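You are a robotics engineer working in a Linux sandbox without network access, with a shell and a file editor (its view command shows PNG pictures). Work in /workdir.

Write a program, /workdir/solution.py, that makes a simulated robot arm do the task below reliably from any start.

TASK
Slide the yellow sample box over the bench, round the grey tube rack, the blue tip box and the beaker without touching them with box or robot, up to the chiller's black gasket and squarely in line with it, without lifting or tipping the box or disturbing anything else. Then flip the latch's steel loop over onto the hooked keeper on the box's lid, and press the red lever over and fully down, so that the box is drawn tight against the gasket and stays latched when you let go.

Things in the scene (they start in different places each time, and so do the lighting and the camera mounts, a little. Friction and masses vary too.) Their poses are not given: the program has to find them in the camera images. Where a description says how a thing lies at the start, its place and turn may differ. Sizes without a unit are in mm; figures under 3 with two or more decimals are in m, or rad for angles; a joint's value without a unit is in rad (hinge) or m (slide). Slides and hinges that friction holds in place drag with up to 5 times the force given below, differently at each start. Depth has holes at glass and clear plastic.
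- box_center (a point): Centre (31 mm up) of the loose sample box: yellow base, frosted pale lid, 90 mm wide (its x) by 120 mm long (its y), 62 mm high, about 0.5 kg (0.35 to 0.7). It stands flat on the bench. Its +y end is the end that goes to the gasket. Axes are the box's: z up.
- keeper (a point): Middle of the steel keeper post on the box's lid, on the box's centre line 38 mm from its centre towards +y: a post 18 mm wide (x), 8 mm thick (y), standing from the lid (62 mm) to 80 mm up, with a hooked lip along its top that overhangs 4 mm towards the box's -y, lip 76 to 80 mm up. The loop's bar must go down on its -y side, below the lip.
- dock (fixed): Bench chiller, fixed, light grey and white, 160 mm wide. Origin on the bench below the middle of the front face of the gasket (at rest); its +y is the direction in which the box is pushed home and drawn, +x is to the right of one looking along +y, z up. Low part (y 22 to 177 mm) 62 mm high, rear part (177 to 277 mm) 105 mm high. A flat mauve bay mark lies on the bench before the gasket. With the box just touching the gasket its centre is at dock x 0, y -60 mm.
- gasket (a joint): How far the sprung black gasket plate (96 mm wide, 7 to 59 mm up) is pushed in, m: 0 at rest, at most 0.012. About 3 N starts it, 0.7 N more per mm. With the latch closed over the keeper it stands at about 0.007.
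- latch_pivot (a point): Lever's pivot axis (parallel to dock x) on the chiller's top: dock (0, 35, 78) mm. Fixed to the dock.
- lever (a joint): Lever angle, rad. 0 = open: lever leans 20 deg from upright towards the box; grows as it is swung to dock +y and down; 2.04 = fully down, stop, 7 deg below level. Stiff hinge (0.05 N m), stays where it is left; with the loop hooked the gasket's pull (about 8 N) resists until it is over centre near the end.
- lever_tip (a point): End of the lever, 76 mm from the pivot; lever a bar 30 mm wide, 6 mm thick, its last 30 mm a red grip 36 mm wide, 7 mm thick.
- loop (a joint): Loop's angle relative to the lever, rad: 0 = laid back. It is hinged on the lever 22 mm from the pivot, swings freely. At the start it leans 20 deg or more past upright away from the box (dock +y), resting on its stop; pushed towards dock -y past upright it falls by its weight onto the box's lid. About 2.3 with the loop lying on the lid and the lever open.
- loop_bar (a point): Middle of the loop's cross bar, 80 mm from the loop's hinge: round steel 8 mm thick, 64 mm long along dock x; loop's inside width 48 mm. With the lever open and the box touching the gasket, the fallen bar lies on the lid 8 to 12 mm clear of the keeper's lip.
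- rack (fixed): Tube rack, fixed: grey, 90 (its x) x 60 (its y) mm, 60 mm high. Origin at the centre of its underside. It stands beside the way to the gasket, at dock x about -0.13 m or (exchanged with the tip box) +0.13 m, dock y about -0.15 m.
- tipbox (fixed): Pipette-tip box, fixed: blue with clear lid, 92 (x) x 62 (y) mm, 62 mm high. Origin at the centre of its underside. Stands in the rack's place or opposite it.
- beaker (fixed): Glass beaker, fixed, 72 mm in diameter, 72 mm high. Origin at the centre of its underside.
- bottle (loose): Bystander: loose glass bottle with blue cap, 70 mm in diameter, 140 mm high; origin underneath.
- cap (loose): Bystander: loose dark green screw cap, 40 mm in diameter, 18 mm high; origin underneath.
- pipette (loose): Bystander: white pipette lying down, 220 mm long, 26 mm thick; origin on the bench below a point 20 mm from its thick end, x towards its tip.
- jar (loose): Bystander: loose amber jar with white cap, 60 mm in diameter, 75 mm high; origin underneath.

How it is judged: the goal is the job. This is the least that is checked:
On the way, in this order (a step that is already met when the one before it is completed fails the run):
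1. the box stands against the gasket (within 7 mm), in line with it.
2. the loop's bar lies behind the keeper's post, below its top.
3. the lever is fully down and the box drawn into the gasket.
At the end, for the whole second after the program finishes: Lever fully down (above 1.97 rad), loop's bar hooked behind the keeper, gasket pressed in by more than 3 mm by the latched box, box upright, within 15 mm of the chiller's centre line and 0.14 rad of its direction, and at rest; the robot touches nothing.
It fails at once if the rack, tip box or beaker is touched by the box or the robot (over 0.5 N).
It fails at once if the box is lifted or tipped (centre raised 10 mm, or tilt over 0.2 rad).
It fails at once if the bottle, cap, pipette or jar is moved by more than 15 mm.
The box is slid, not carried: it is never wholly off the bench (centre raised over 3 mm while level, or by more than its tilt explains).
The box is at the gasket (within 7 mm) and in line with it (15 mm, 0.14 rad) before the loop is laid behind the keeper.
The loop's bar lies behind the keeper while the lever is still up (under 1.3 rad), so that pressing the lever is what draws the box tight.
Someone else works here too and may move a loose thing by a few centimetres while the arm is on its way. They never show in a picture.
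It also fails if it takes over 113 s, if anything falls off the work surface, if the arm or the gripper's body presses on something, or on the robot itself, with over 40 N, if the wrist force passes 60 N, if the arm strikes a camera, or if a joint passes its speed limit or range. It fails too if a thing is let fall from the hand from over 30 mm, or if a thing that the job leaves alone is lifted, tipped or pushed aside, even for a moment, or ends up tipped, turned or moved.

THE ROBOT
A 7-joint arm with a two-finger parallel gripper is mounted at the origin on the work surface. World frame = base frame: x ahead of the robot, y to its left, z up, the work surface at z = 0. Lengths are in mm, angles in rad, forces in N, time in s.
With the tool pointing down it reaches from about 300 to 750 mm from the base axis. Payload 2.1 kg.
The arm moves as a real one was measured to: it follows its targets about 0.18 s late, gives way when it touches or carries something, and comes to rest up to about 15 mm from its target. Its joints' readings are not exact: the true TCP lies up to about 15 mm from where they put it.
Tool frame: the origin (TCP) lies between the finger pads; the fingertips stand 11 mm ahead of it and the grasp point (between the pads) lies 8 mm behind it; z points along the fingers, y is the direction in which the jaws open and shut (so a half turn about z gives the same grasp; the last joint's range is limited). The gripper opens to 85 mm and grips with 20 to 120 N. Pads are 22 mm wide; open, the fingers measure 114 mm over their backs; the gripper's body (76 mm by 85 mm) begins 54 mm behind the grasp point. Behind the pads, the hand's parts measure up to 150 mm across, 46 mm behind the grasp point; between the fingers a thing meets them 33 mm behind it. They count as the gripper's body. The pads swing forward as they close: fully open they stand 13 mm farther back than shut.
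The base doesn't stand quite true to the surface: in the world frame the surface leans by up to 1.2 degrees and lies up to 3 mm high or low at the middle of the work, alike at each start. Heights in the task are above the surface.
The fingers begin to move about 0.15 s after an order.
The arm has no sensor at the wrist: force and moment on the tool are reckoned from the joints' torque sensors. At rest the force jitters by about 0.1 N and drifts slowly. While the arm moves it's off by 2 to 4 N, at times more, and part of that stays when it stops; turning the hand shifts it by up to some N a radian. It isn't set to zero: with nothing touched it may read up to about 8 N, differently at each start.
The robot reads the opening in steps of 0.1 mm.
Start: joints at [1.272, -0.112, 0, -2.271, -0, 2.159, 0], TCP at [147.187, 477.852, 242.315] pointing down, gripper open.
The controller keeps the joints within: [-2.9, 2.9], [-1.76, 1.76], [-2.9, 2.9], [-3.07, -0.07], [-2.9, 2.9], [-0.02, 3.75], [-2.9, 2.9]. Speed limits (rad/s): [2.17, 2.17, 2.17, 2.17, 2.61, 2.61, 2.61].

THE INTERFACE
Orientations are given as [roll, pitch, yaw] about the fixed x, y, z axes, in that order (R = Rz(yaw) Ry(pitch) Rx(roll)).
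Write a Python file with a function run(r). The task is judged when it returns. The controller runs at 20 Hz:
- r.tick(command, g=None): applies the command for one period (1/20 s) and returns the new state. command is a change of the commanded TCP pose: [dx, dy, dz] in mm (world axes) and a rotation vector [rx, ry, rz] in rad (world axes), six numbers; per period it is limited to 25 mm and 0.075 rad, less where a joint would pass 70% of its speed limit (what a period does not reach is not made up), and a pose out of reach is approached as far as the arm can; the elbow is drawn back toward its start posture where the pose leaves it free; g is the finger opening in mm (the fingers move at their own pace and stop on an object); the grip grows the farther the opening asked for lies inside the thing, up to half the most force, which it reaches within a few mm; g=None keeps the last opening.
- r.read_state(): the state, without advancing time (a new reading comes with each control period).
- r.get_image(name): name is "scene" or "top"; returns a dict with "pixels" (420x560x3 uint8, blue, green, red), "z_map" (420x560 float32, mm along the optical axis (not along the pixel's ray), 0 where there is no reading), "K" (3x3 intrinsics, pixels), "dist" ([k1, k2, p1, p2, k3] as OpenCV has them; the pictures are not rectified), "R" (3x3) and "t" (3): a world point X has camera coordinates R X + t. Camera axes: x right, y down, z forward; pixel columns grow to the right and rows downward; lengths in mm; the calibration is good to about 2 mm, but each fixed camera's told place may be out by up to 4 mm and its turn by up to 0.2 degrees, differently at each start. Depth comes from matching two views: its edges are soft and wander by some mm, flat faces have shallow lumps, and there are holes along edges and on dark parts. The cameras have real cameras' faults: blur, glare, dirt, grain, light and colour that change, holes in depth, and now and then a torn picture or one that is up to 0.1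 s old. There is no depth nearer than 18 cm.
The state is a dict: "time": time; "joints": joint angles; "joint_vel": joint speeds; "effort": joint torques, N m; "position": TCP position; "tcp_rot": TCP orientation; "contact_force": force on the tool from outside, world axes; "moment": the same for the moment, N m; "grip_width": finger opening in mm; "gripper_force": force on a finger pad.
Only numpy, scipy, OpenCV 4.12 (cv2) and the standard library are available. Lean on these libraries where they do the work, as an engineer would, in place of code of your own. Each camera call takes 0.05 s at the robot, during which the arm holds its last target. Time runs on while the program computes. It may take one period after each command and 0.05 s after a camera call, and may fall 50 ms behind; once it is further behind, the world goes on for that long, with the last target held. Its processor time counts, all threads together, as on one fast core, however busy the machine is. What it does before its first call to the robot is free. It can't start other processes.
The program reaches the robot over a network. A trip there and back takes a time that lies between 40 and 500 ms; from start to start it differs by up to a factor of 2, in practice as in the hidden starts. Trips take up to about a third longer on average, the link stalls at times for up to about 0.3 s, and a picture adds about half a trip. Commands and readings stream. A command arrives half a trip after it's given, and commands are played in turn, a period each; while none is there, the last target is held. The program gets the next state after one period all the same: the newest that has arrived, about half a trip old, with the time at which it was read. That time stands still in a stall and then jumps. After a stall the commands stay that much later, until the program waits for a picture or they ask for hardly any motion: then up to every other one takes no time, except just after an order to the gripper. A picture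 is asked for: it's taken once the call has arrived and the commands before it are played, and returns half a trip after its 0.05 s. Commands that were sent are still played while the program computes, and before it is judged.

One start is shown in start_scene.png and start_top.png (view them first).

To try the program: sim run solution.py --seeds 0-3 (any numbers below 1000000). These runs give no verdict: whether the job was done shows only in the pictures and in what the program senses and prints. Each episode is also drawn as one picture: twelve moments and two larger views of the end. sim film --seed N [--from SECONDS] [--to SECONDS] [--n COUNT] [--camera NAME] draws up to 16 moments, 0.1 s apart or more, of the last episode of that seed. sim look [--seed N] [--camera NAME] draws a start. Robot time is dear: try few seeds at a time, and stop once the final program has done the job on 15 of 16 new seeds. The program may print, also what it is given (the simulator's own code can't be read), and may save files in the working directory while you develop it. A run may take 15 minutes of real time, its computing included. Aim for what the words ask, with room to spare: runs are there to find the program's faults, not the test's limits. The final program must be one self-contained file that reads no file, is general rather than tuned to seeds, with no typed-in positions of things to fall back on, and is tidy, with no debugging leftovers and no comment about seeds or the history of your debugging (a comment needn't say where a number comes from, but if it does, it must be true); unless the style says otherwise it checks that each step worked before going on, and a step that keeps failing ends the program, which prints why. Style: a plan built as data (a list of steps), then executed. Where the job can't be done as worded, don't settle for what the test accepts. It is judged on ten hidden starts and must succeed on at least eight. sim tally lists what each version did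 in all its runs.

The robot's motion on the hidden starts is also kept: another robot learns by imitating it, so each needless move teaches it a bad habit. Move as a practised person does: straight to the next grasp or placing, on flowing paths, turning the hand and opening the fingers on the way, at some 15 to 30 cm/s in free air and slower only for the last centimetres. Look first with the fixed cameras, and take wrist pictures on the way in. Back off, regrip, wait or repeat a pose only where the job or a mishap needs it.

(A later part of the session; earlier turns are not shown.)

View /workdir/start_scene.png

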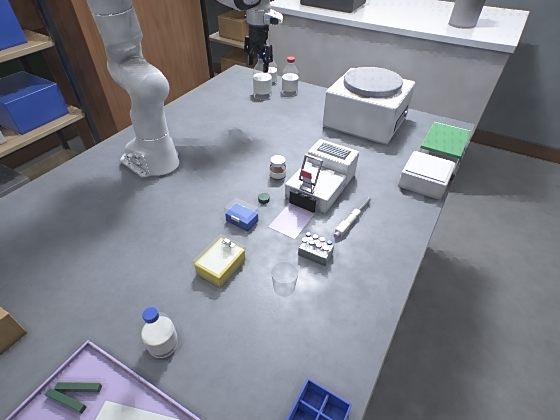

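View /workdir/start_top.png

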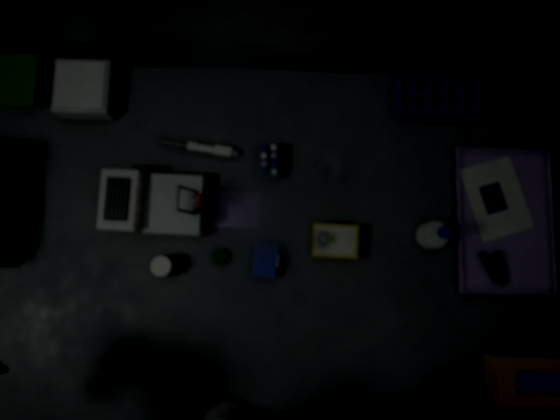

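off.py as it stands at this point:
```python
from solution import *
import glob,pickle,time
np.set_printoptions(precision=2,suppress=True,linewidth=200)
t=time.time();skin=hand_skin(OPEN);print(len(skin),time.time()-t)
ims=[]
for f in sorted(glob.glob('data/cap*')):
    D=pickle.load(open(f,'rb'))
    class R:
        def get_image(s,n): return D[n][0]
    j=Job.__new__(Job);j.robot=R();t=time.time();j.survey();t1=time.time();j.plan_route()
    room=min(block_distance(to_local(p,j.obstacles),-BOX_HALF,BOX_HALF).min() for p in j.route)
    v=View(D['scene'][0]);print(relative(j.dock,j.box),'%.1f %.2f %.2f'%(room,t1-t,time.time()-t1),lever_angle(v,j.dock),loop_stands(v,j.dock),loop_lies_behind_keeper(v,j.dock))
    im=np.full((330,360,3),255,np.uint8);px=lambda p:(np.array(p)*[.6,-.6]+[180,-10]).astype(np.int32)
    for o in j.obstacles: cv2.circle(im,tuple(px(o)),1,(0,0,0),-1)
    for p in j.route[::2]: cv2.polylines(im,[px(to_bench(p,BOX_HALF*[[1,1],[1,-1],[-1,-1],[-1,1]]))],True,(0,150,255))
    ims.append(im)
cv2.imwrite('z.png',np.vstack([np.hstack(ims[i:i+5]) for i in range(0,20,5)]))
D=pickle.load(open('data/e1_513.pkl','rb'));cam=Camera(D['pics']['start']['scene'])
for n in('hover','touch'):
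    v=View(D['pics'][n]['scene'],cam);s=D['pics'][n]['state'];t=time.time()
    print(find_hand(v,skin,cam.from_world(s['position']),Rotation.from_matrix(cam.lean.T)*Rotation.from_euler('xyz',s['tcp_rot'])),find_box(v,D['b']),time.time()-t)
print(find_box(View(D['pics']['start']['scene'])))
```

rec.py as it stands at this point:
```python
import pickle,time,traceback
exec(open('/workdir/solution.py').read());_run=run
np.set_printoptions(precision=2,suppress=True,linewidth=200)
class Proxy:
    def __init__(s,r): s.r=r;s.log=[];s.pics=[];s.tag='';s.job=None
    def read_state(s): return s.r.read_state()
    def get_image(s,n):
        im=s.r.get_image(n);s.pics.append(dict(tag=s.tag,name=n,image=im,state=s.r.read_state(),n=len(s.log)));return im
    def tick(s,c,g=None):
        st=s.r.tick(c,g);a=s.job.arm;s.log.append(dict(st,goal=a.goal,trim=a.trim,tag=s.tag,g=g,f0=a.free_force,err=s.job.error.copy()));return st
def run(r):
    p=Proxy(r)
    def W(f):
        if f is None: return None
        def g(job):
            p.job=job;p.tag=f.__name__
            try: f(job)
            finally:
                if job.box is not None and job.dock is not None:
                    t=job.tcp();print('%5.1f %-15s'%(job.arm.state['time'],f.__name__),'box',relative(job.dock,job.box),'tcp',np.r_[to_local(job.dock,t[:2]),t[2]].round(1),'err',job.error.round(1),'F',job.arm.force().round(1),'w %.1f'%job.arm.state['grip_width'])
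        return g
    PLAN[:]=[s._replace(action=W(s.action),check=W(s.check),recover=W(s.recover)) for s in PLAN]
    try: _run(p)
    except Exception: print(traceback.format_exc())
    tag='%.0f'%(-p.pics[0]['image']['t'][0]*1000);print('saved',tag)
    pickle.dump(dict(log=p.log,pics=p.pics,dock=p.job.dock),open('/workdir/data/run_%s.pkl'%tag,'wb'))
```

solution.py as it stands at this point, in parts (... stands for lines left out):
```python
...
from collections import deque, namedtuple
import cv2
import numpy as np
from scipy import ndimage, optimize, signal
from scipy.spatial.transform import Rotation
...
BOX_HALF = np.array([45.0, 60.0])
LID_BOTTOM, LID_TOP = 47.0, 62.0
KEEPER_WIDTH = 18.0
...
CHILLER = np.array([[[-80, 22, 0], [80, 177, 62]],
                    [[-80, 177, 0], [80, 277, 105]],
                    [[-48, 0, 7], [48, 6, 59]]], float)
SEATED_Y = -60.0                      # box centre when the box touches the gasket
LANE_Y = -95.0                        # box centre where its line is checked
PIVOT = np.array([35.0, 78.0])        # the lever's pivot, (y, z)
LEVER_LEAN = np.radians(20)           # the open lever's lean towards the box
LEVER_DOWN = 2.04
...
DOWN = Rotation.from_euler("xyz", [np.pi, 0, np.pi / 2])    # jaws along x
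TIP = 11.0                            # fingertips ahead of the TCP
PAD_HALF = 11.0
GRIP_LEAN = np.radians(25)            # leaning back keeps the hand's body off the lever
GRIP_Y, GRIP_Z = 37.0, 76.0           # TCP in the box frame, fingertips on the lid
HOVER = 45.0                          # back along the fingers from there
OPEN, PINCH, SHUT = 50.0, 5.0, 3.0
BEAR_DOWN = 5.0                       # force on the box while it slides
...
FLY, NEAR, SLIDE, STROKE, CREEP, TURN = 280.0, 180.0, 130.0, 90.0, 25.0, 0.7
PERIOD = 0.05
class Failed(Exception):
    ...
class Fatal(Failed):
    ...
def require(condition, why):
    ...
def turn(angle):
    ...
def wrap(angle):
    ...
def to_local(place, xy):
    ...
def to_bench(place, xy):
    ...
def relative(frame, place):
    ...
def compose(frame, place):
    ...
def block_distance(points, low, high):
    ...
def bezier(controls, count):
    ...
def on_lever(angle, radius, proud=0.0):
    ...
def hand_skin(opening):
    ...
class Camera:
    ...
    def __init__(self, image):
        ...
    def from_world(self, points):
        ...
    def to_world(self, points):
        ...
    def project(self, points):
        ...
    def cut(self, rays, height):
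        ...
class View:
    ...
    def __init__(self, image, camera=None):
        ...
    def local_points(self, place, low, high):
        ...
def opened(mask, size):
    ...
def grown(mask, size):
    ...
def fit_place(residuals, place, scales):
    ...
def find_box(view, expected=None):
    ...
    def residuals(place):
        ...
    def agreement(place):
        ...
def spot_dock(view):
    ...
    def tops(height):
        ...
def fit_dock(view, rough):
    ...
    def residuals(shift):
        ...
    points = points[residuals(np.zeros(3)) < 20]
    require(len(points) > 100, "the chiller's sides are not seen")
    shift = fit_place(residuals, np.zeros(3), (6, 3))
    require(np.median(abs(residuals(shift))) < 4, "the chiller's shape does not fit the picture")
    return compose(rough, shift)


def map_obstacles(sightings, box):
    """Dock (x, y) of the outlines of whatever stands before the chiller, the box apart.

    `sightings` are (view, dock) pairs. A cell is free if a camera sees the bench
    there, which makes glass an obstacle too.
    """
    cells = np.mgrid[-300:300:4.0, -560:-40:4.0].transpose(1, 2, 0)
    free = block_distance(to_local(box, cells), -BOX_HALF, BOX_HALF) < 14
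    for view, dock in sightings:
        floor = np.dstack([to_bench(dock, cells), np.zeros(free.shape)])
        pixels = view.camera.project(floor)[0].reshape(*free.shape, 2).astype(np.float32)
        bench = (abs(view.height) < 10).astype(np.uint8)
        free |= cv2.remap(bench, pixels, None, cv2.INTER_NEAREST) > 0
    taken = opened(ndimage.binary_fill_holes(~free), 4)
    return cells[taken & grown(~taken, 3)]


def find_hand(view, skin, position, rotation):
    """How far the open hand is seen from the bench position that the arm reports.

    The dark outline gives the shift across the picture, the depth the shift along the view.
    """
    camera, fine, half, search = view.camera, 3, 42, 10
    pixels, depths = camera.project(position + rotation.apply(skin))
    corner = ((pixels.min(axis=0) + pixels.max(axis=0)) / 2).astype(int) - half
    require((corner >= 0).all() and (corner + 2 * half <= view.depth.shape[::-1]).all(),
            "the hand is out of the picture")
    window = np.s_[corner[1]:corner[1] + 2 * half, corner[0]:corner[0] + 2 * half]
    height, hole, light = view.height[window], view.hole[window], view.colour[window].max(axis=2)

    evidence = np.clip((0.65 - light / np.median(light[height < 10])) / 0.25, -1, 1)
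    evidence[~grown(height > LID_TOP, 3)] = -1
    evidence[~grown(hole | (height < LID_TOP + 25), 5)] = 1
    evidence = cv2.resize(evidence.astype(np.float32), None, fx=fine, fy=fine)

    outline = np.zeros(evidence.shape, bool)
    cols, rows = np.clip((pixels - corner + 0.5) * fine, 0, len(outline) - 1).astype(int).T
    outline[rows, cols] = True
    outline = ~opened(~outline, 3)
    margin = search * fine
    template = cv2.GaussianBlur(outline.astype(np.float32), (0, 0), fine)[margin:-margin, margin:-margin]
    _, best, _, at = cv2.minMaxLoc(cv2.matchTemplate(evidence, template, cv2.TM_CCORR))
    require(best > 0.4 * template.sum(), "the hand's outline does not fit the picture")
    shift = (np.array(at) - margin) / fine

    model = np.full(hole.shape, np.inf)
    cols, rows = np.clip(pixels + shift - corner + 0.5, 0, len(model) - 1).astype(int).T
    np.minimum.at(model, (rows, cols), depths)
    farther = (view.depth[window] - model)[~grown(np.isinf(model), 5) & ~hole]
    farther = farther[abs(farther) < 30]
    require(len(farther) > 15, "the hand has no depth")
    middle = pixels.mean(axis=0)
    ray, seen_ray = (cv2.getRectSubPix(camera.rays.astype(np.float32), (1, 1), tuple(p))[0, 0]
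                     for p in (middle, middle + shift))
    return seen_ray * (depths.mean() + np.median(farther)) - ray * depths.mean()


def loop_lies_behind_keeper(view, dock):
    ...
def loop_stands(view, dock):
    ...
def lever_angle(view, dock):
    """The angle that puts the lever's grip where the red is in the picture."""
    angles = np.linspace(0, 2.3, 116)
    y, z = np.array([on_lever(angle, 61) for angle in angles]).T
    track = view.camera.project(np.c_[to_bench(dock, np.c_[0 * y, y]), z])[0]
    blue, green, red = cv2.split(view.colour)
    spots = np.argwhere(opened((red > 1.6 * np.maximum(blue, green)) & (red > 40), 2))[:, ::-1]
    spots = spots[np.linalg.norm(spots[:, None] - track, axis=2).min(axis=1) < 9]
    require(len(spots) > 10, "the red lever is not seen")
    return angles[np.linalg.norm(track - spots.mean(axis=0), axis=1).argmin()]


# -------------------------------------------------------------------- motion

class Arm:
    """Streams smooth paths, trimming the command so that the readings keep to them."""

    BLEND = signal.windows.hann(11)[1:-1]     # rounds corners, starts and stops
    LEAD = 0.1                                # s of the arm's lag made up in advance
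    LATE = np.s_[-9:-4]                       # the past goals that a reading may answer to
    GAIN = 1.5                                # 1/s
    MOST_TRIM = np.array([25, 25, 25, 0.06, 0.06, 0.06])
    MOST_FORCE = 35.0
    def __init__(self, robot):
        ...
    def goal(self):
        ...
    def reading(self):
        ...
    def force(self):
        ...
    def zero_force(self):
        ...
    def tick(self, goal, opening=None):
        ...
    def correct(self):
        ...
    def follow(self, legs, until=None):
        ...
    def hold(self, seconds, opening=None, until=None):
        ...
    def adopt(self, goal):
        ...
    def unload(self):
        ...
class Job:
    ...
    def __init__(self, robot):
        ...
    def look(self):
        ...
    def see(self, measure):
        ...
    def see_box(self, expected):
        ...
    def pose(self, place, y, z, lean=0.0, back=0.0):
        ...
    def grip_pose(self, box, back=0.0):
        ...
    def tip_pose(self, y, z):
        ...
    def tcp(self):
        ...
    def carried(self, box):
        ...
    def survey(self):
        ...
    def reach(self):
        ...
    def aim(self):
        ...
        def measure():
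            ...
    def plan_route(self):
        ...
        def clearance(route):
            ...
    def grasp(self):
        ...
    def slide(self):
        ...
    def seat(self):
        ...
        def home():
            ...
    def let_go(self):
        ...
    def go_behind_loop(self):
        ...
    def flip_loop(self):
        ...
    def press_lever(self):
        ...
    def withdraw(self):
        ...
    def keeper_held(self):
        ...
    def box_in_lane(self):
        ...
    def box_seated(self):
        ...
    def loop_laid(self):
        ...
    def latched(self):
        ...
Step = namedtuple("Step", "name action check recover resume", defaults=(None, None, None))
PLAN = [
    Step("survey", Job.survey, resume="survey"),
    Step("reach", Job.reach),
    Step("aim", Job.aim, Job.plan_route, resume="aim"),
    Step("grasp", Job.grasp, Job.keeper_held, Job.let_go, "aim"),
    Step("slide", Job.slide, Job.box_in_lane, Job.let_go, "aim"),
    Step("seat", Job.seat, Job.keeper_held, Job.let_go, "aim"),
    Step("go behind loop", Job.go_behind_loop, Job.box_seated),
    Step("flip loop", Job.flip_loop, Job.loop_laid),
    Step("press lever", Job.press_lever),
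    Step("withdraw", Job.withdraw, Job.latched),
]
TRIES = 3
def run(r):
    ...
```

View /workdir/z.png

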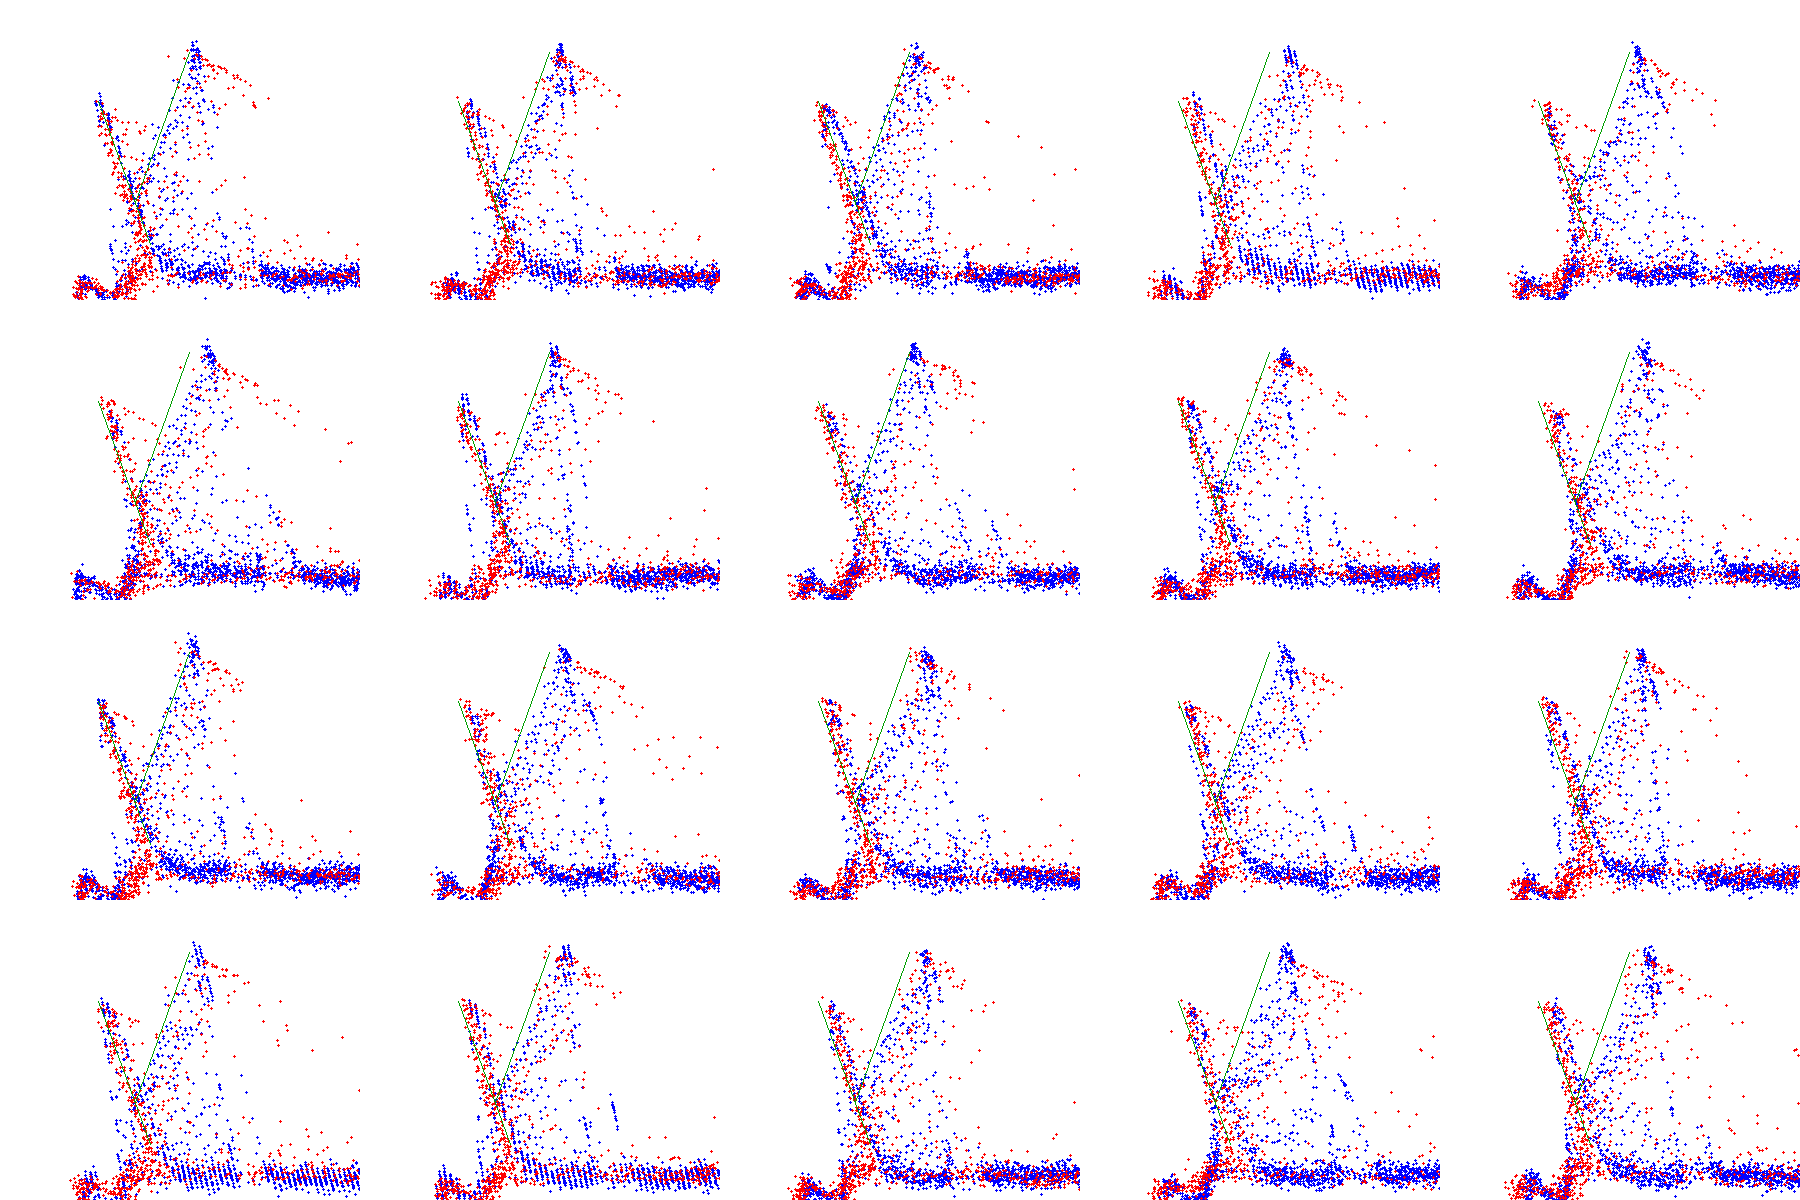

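```bash
cd /workdir; python3 - <<'E'
s=open('solution.py').read()
a=s.index("    blue, green, red = cv2.split(view.colour)\n    spots");b=s.index("# -------------------------------------------------------------------- motion")
s=s[:a]+'''    near = cv2.polylines(np.zeros(view.depth.shape, np.uint8), [track.astype(np.int32)], False, 1, 18) > 0
    blue, green, red = cv2.split(cv2.blur(view.colour, (3, 3)))
    redness = near * (red - np.maximum(blue, green)) / (red + 30)
    require(redness.max() > 0.12, "the red lever is not seen")
    middle = np.argwhere(redness > 0.6 * redness.max()).mean(axis=0)[::-1]
    return angles[np.linalg.norm(track - middle, axis=1).argmin()]


'''+s[b:]
open('solution.py','w').write(s)
E
python3 off.py
```

View /workdir/z.png

```text
17126 0.16225767135620117
[-108.66 -356.62    0.05] 35.2 0.12 0.04 0.0 True False
[-118.34 -322.91   -0.26] 34.5 0.12 0.04 0.039999999999999994 True False
[ -88.18 -370.52   -0.08] 32.2 0.11 0.04 0.019999999999999997 True False
[-117.73 -353.16   -0.17] 35.1 0.11 0.04 0.07999999999999999 True False
[ -90.09 -357.16   -0.16] 32.7 0.11 0.04 0.05999999999999999 True False
[ -73.03 -346.02    0.04] 36.2 0.11 0.04 0.09999999999999998 True False
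[-117.57 -357.46   -0.21] 33.6 0.11 0.04 0.019999999999999997 True False
[-105.37 -327.34    0.16] 35.2 0.11 0.04 0.019999999999999997 True False
[ -82.17 -325.07    0.1 ] 32.7 0.11 0.04 0.05999999999999999 True False
[-108.13 -334.9     0.01] 36.6 0.11 0.04 0.07999999999999999 True False
[-106.94 -365.54   -0.2 ] 32.6 0.11 0.04 0.019999999999999997 True False
[ -74.21 -341.92   -0.09] 34.7 0.11 0.04 0.07999999999999999 True False
[ -88.73 -334.81   -0.22] 34.3 0.11 0.04 0.07999999999999999 True False
[ -90.11 -346.31    0.11] 32.7 0.11 0.04 0.05999999999999999 True False
[ -90.56 -371.87    0.18] 32.6 0.11 0.04 0.05999999999999999 True False
[ -80.13 -355.36   -0.07] 34.6 0.11 0.04 0.019999999999999997 True False
[ -89.09 -377.24    0.18] 32.6 0.11 0.04 0.05999999999999999 True False
[-112.73 -323.23   -0.2 ] 11.4 0.11 0.05 0.07999999999999999 True False
[-106.77 -353.58   -0.05] 32.5 0.11 0.04 0.07999999999999999 True False
[ -88.18 -323.01    0.19] 33.0 0.11 0.04 0.05999999999999999 True False
[-27.83  -0.53  23.46] [ 509.23 -205.4    -0.26] 0.024243593215942383
[-5.42  4.99  3.29] [ 513.59 -202.41   -0.28] 0.023028850555419922
[ 509.69 -205.52   -0.27]
```

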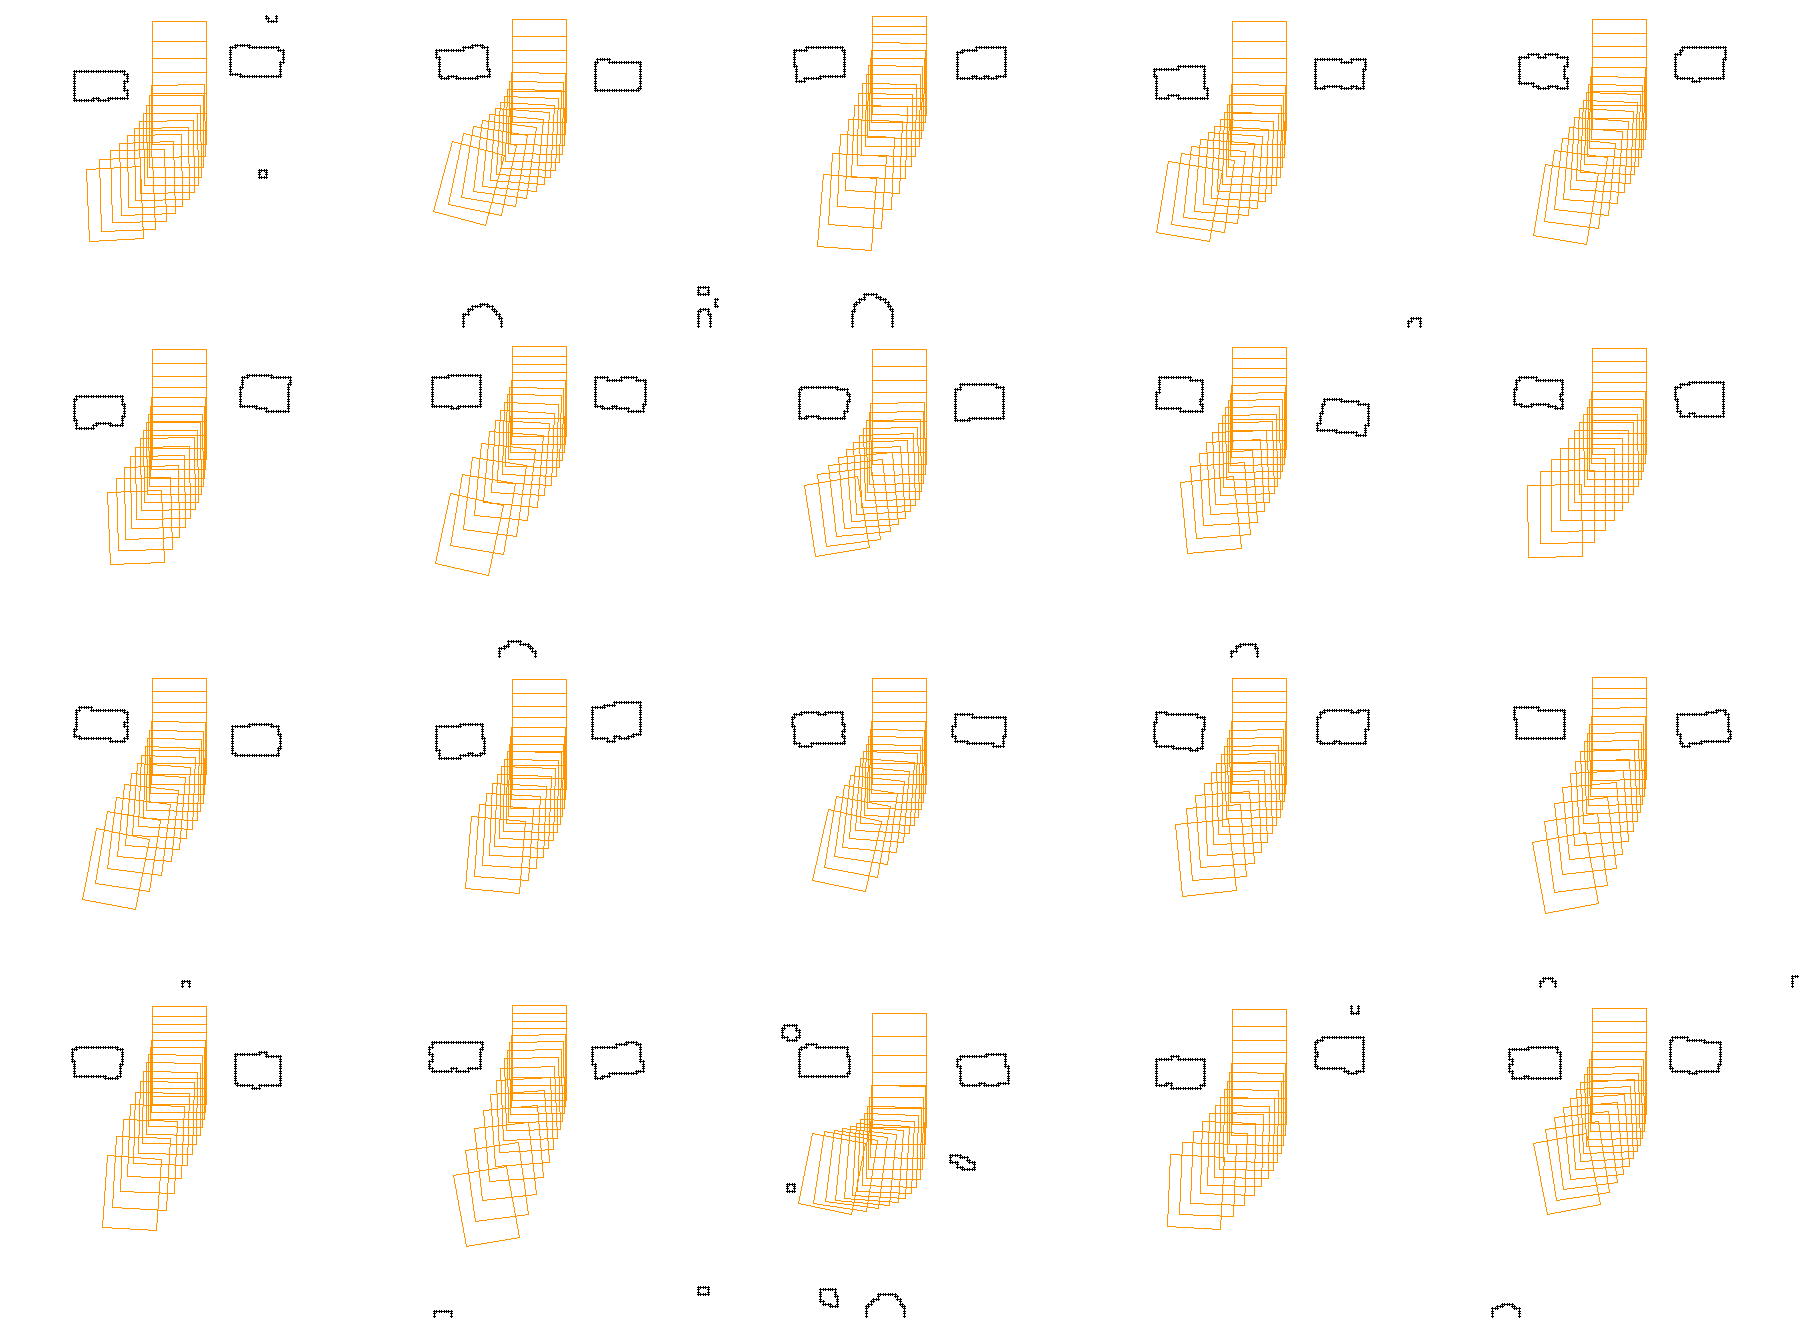

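```bash
cd /workdir; python3 - <<'E'
s=open('solution.py').read()
a=s.index("def map_obstacles");b=s.index("def find_hand")
s=s[:a]+'''def map_obstacles(sightings, box):
    """Dock (x, y) of the outlines of whatever stands before the chiller, the box apart.

    `sightings` are (view, dock) pairs. A cell is free if a camera sees the bench
    there, but not if it sees it through a ring of holes, which is glass.
    """
    cells = np.mgrid[-300:300:4.0, -560:-40:4.0].transpose(1, 2, 0)
    free = np.zeros(cells.shape[:2], bool)
    for view, dock in sightings:
        bench = (abs(view.height) < 10).astype(np.uint8)
        for ring in cv2.findContours(view.hole.astype(np.uint8), cv2.RETR_LIST, cv2.CHAIN_APPROX_SIMPLE)[0]:
            hull = cv2.convexHull(ring)
            if 300 < cv2.contourArea(hull) < 1500:
                cv2.fillConvexPoly(bench, hull, 0)
        floor = np.dstack([to_bench(dock, cells), np.zeros(free.shape)])
        pixels = view.camera.project(floor)[0].reshape(*free.shape, 2).astype(np.float32)
        free |= cv2.remap(bench, pixels, None, cv2.INTER_NEAREST) > 0
        for height in (0, LID_TOP / 2, LID_TOP):
            sight = to_local(dock, view.camera.cut(floor - view.camera.eye, height))
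            free |= block_distance(to_local(box, sight), -BOX_HALF, BOX_HALF) < 6
    taken = opened(ndimage.binary_fill_holes(~free), 5)
    return cells[taken & grown(~taken, 3)]


'''+s[b:]
s=s.replace('''    evidence[~grown(hole | (height < LID_TOP + 25), 5)] = 1
''','''    aloft = ~grown(~hole & (height < LID_TOP + 25), 5) & ~opened(hole, 5)
    evidence[aloft] = np.maximum(evidence[aloft], 0)
''')
open('solution.py','w').write(s)
E
python3 off.py | cut -c1-60
cat > hv.py <<'E'
from solution import *
import pickle,sys
np.set_printoptions(precision=1,suppress=True,linewidth=200)
skin=hand_skin(OPEN)
def draw(v,s,k=7):
    cam=v.camera;pos=cam.from_world(s['position']);R=Rotation.from_matrix(cam.lean.T)*Rotation.from_euler('xyz',s['tcp_rot'])
    e=find_hand(v,skin,pos,R);px=cam.project(pos+e+R.apply(skin))[0];c=cam.project(pos+R.apply([0,0,-30]))[0][0].astype(int)-32
    im=cv2.resize(np.clip(255*(v.colour[c[1]:c[1]+64,c[0]:c[0]+64]/220)**.7,0,255).astype(np.uint8),None,fx=k,fy=k,interpolation=cv2.INTER_CUBIC)
    m=np.zeros(im.shape[:2],np.uint8);q=np.clip((px-c+.5)*k,0,64*k-1).astype(int);m[q[:,1],q[:,0]]=1
    m=cv2.morphologyEx(m,cv2.MORPH_CLOSE,np.ones((7,7)));cv2.drawContours(im,cv2.findContours(m,cv2.RETR_EXTERNAL,1)[0],-1,(0,0,255));print(e,R.inv().apply(e));return im
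ims=[]
for f in sys.argv[1:]:
    D=pickle.load(open(f,'rb'))
    if 'e1' in f:
        cam=Camera(D['pics']['start']['scene']);ims+=[draw(View(D['pics'][n]['scene'],cam),D['pics'][n]['state']) for n in('hover','touch')]
    else:
        cam=Camera(D['pics'][1]['image']);ims+=[draw(View(p['image'],cam),D['log'][p['n']]) for p in D['pics'] if p['tag']=='aim']
while len(ims)%4: ims.append(ims[0]*0)
cv2.imwrite('z2.png',np.vstack([np.hstack(ims[i:i+4]) for i in range(0,len(ims),4)]))
E
python3 hv.py data/e1_513.pkl
```

View /workdir/z.png

View /workdir/z2.png

```text
17126 0.14850974082946777
[-108.66 -356.62    0.05] 35.0 0.13 0.04 0.0 True False
[-118.34 -322.91   -0.26] 37.5 0.13 0.04 0.03999999999999999
[ -88.18 -370.52   -0.08] 34.8 0.13 0.04 0.01999999999999999
[-117.73 -353.16   -0.17] 32.9 0.13 0.04 0.07999999999999999
[ -90.09 -357.16   -0.16] 35.0 0.13 0.04 0.05999999999999999
[ -73.03 -346.02    0.04] 33.8 0.13 0.04 0.09999999999999998
[-117.57 -357.46   -0.21] 35.3 0.13 0.04 0.01999999999999999
[-105.37 -327.34    0.16] 36.7 0.13 0.04 0.01999999999999999
[ -82.17 -325.07    0.1 ] 33.1 0.12 0.04 0.05999999999999999
[-108.13 -334.9     0.01] 32.4 0.12 0.04 0.07999999999999999
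[-106.94 -365.54   -0.2 ] 35.0 0.12 0.04 0.01999999999999999
[ -74.21 -341.92   -0.09] 32.5 0.12 0.04 0.07999999999999999
[ -88.73 -334.81   -0.22] 35.3 0.12 0.04 0.07999999999999999
[ -90.11 -346.31    0.11] 34.5 0.12 0.04 0.05999999999999999
[ -90.56 -371.87    0.18] 35.0 0.12 0.04 0.05999999999999999
[ -80.13 -355.36   -0.07] 33.1 0.12 0.04 0.01999999999999999
[ -89.09 -377.24    0.18] 34.7 0.12 0.04 0.05999999999999999
[-112.73 -323.23   -0.2 ] 33.9 0.12 0.04 0.07999999999999999
[-106.77 -353.58   -0.05] 34.0 0.12 0.04 0.07999999999999999
[ -88.18 -323.01    0.19] 34.2 0.12 0.04 0.05999999999999999
[-2.8   5.65 -6.21] [ 509.23 -205.4    -0.26] 0.020984172821
[-0.98  8.36 -6.59] [ 513.59 -202.41   -0.28] 0.021402120590
[ 509.69 -205.52   -0.27]
[-2.8  5.6 -6.2] [ 1.6 -4.2  7.6]
[-1.   8.4 -6.6] [ 4.3 -3.4  9.2]
```

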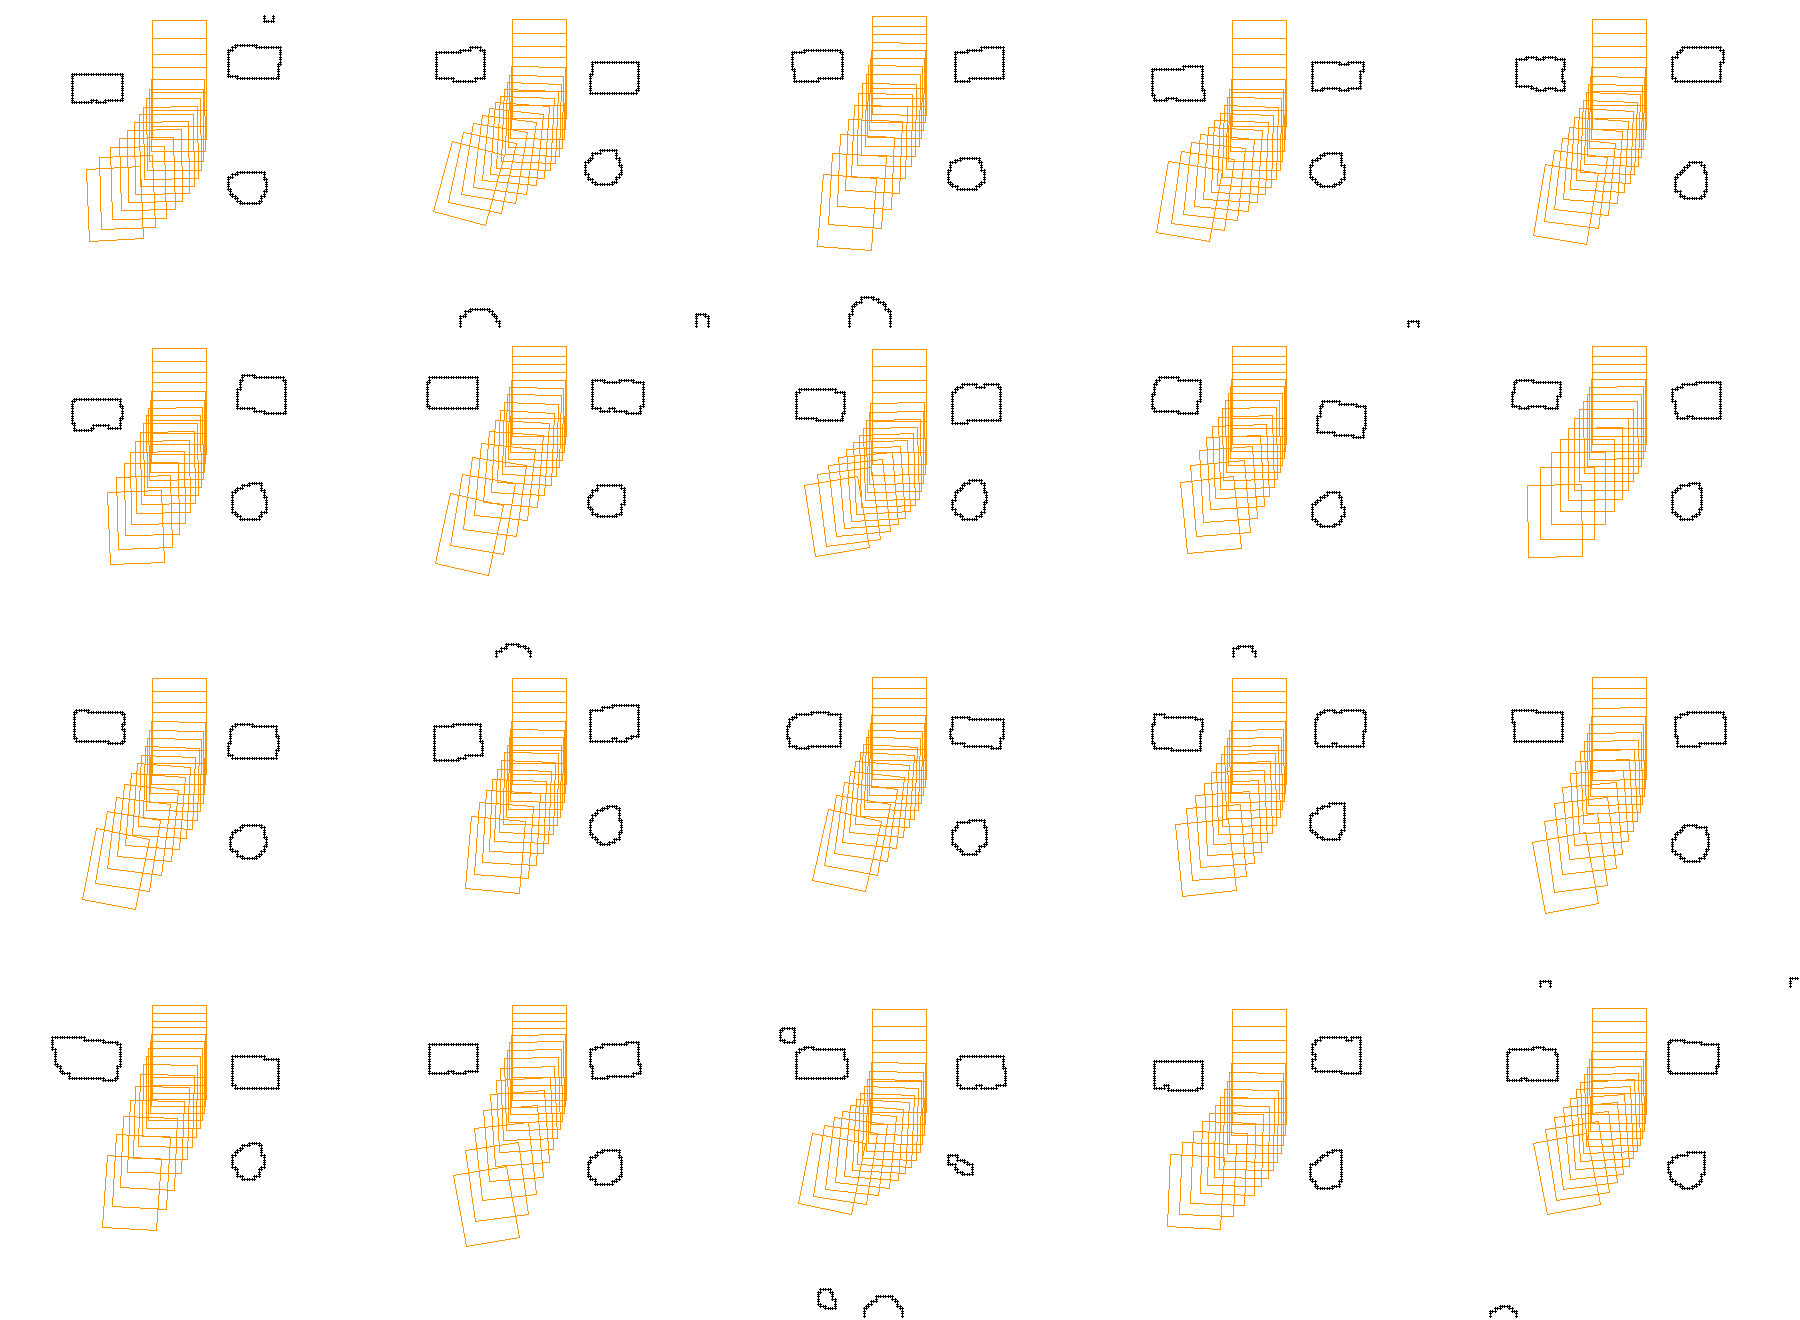

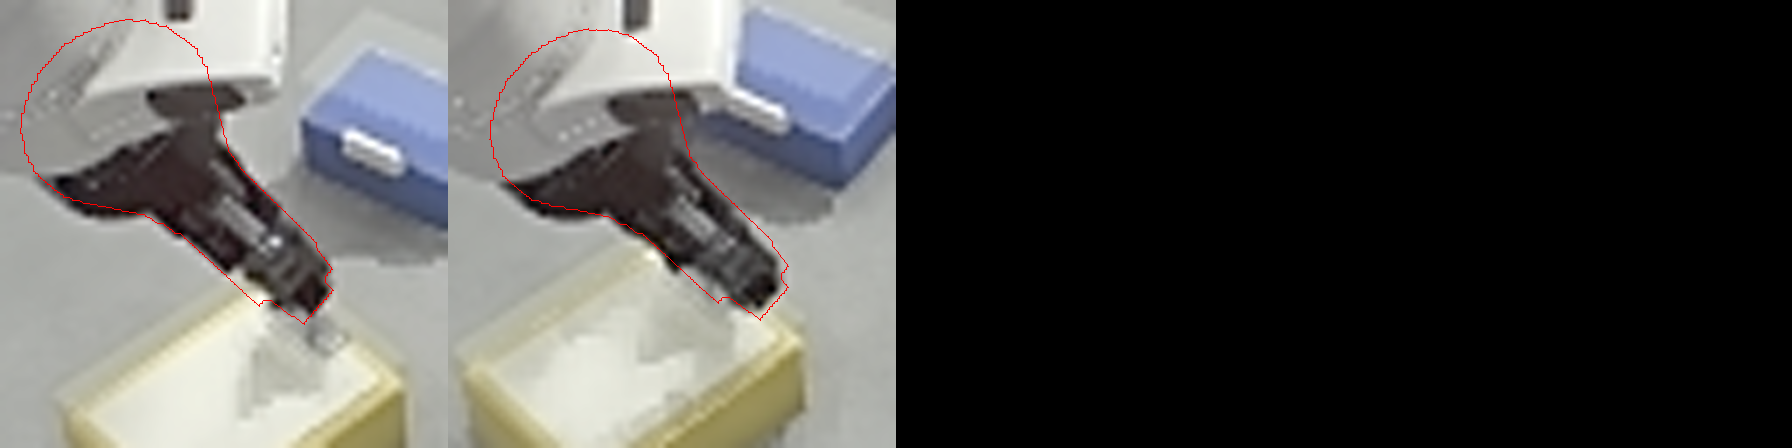

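```bash
cd /workdir; sed -i 's/depths.mean() + np.median(farther))/depths.mean() + np.median(farther) - DEPTH_BIAS)/; s/^BEAR_DOWN = 5.0 .*/&\nDEPTH_BIAS = 8.0                      # soft depth edges make the slim fingers read this much too far/' solution.py; sim run rec.py --seeds 0-1
```

```text
seed 0: ran (25.91 s, 0.13 s of it while the program computed)
  peaks (forces smoothed over 0.04 s; joint_speed as a share of its limit): {'wrist_N': 23.92, 'joint_speed': 0.58}
  printed:
      0.0 survey          box [ -82.17 -325.07    0.1 ] tcp [-468.   407.3  222.1] err [0. 0. 0.] F [0. 0. 0.] w 85.4
      4.3 reach           box [ -82.17 -325.07    0.1 ] tcp [ -91.4 -314.   108.4] err [0. 0. 0.] F [-2.3 -1.7  0.4] w 50.0
      5.4 aim             box [ -82.17 -325.07    0.1 ] tcp [ -84.1 -302.3  110.7] err [0. 0. 0.] F [-2.4 -0.4  1.2] w 50.0
    aim: the hand's outline does not fit the picture
      6.5 aim             box [ -82.19 -324.89    0.11] tcp [ -84.5 -302.7  118.4] err [-1.1  1.1  5.8] F [-1.9  0.1  0.7] w 50.0
      6.5 plan_route      box [ -82.19 -324.89    0.11] tcp [ -84.5 -302.7  118.4] err [-1.1  1.1  5.8] F [-1.9  0.1  0.7] w 50.0
      8.9 grasp           box [ -82.19 -324.89    0.11] tcp [ -82.3 -287.9   80.8] err [-1.1  1.1  5.8] F [-0.7 -0.6  5. ] w 16.2
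      8.9 keeper_held     box [ -82.19 -324.89    0.11] tcp [ -82.3 -287.9   80.8] err [-1.1  1.1  5.8] F [-0.7 -0.6  5. ] w 16.2
     11.4 slide           box [ -82.19 -324.89    0.11] tcp [  6.4 -59.   81.5] err [-1.1  1.1  5.8] F [ 0.3 -1.5  6.7] w 16.2
     11.8 box_in_lane     box [ -0.74 -98.43   0.02] tcp [  6.3 -58.8  81.5] err [-1.1  1.1  5.8] F [ 0.5 -1.1  6.5] w 16.2
     13.8 seat            box [  0. -60.   0.] tcp [  0. -23.  76.] err [-7.8 -1.2  0.3] F [-0.3 -5.9  5. ] w 16.2
     13.8 keeper_held     box [  0. -60.   0.] tcp [  0. -23.  76.] err [-7.8 -1.2  0.3] F [-0.3 -5.9  5. ] w 16.2
     16.4 go_behind_loop  box [  0. -60.   0.] tcp [ -7.3  97.6 183.6] err [-7.8 -1.2  0.3] F [-0.5 -0.2 -0.7] w 3.0
     16.8 box_seated      box [  3.01 -61.27  -0.01] tcp [ -3.2  94.9 168.1] err [-7.8 -1.2  0.3] F [-0.4 -0.  -0.9] w 3.0
     18.9 flip_loop       box [  3.01 -61.27  -0.01] tcp [ -0.8 -26.5 161.8] err [-7.8 -1.2  0.3] F [ 1.4 -0.1 -0.6] w 3.0
     19.3 loop_laid       box [  3.01 -61.27  -0.01] tcp [ -4.7 -25.7 150.9] err [-7.8 -1.2  0.3] F [ 1.3 -0.1 -0.8] w 3.0
     22.5 press_lever     box [  3.01 -61.27  -0.01] tcp [-4.3 89.1 88.2] err [-7.8 -1.2  0.3] F [-9.4 -1.3 15.7] w 3.0
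     23.7 withdraw        box [  3.01 -61.27  -0.01] tcp [ -0.2  89.7 130.5] err [-7.8 -1.2  0.3] F [-1.2  0.6 -1. ] w 3.0
     24.4 latched         box [  3.27 -54.7   -0.03] tcp [  0.3  87.3 183.3] err [-7.8 -1.2  0.3] F [-1.   0.3 -0.2] w 3.0
    The box is latched.
    saved 115757
seed 1: ran (24.11 s, 0.12 s of it while the program computed)
  peaks (forces smoothed over 0.04 s; joint_speed as a share of its limit): {'wrist_N': 21.92, 'joint_speed': 0.57}
  printed:
      0.0 survey          box [-106.77 -353.58   -0.05] tcp [-392.6  299.8  230. ] err [0. 0. 0.] F [0. 0. 0.] w 85.4
      4.0 reach           box [-106.77 -353.58   -0.05] tcp [-115.3 -340.1  118.2] err [0. 0. 0.] F [ 1.4 -0.7 -0.7] w 50.0
      4.4 aim             box [-106.8  -353.38   -0.05] tcp [-108.3 -334.3  109.3] err [-0.3 -2.7  1.9] F [ 0.6 -0.2 -1.3] w 50.0
      4.4 plan_route      box [-106.8  -353.38   -0.05] tcp [-108.3 -334.3  109.3] err [-0.3 -2.7  1.9] F [ 0.6 -0.2 -1.3] w 50.0
      6.8 grasp           box [-106.8  -353.38   -0.05] tcp [-100.2 -316.5   82.3] err [-0.3 -2.7  1.9] F [ 1.  -0.   5.1] w 16.2
      6.8 keeper_held     box [-106.8  -353.38   -0.05] tcp [-100.2 -316.5   82.3] err [-0.3 -2.7  1.9] F [ 1.  -0.   5.1] w 16.2
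      9.7 slide           box [-106.8  -353.38   -0.05] tcp [  5.9 -59.6  83.1] err [-0.3 -2.7  1.9] F [1.  0.3 5.2] w 16.2
     10.2 box_in_lane     box [ -0.48 -99.14   0.01] tcp [  5.9 -58.8  83.1] err [-0.3 -2.7  1.9] F [0.7 0.6 5.3] w 16.2
     12.1 seat            box [  0. -60.   0.] tcp [ -0. -23.  76.] err [-6.1 -7.1 -5.3] F [-0.3 -5.2  8.5] w 16.2
     12.1 keeper_held     box [  0. -60.   0.] tcp [ -0. -23.  76.] err [-6.1 -7.1 -5.3] F [-0.3 -5.2  8.5] w 16.2
     14.8 go_behind_loop  box [  0. -60.   0.] tcp [ -7.   96.3 183.1] err [-6.1 -7.1 -5.3] F [0.5 1.6 1.6] w 3.0
     15.2 box_seated      box [  3.97 -61.28  -0.02] tcp [ -2.1  94.1 169.5] err [-6.1 -7.1 -5.3] F [0.3 1.5 0.8] w 3.0
     17.3 flip_loop       box [  3.97 -61.28  -0.02] tcp [  0.6 -24.8 163.5] err [-6.1 -7.1 -5.3] F [0.8 1.7 1.6] w 3.0
     17.8 loop_laid       box [  3.97 -61.28  -0.02] tcp [ -5.2 -24.8 150.9] err [-6.1 -7.1 -5.3] F [0.6 2.  1.4] w 3.0
     21.0 press_lever     box [  3.97 -61.28  -0.02] tcp [-0.8 89.9 88. ] err [-6.1 -7.1 -5.3] F [-6.4 -6.6 14. ] w 3.0
     22.1 withdraw        box [  3.97 -61.28  -0.02] tcp [  2.2  88.7 152.7] err [-6.1 -7.1 -5.3] F [ 0.4 -0.1 -0.6] w 3.0
     22.6 latched         box [  4.21 -53.81  -0.01] tcp [  0.3  86.8 181.2] err [-6.1 -7.1 -5.3] F [ 0.  -0.1 -0. ] w 3.0
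    The box is latched.
    saved 94482
seed 0 drawn, picture: /workdir/pics/film_23_0.png
seed 1 drawn, picture: /workdir/pics/film_23_1.png
2 run
```

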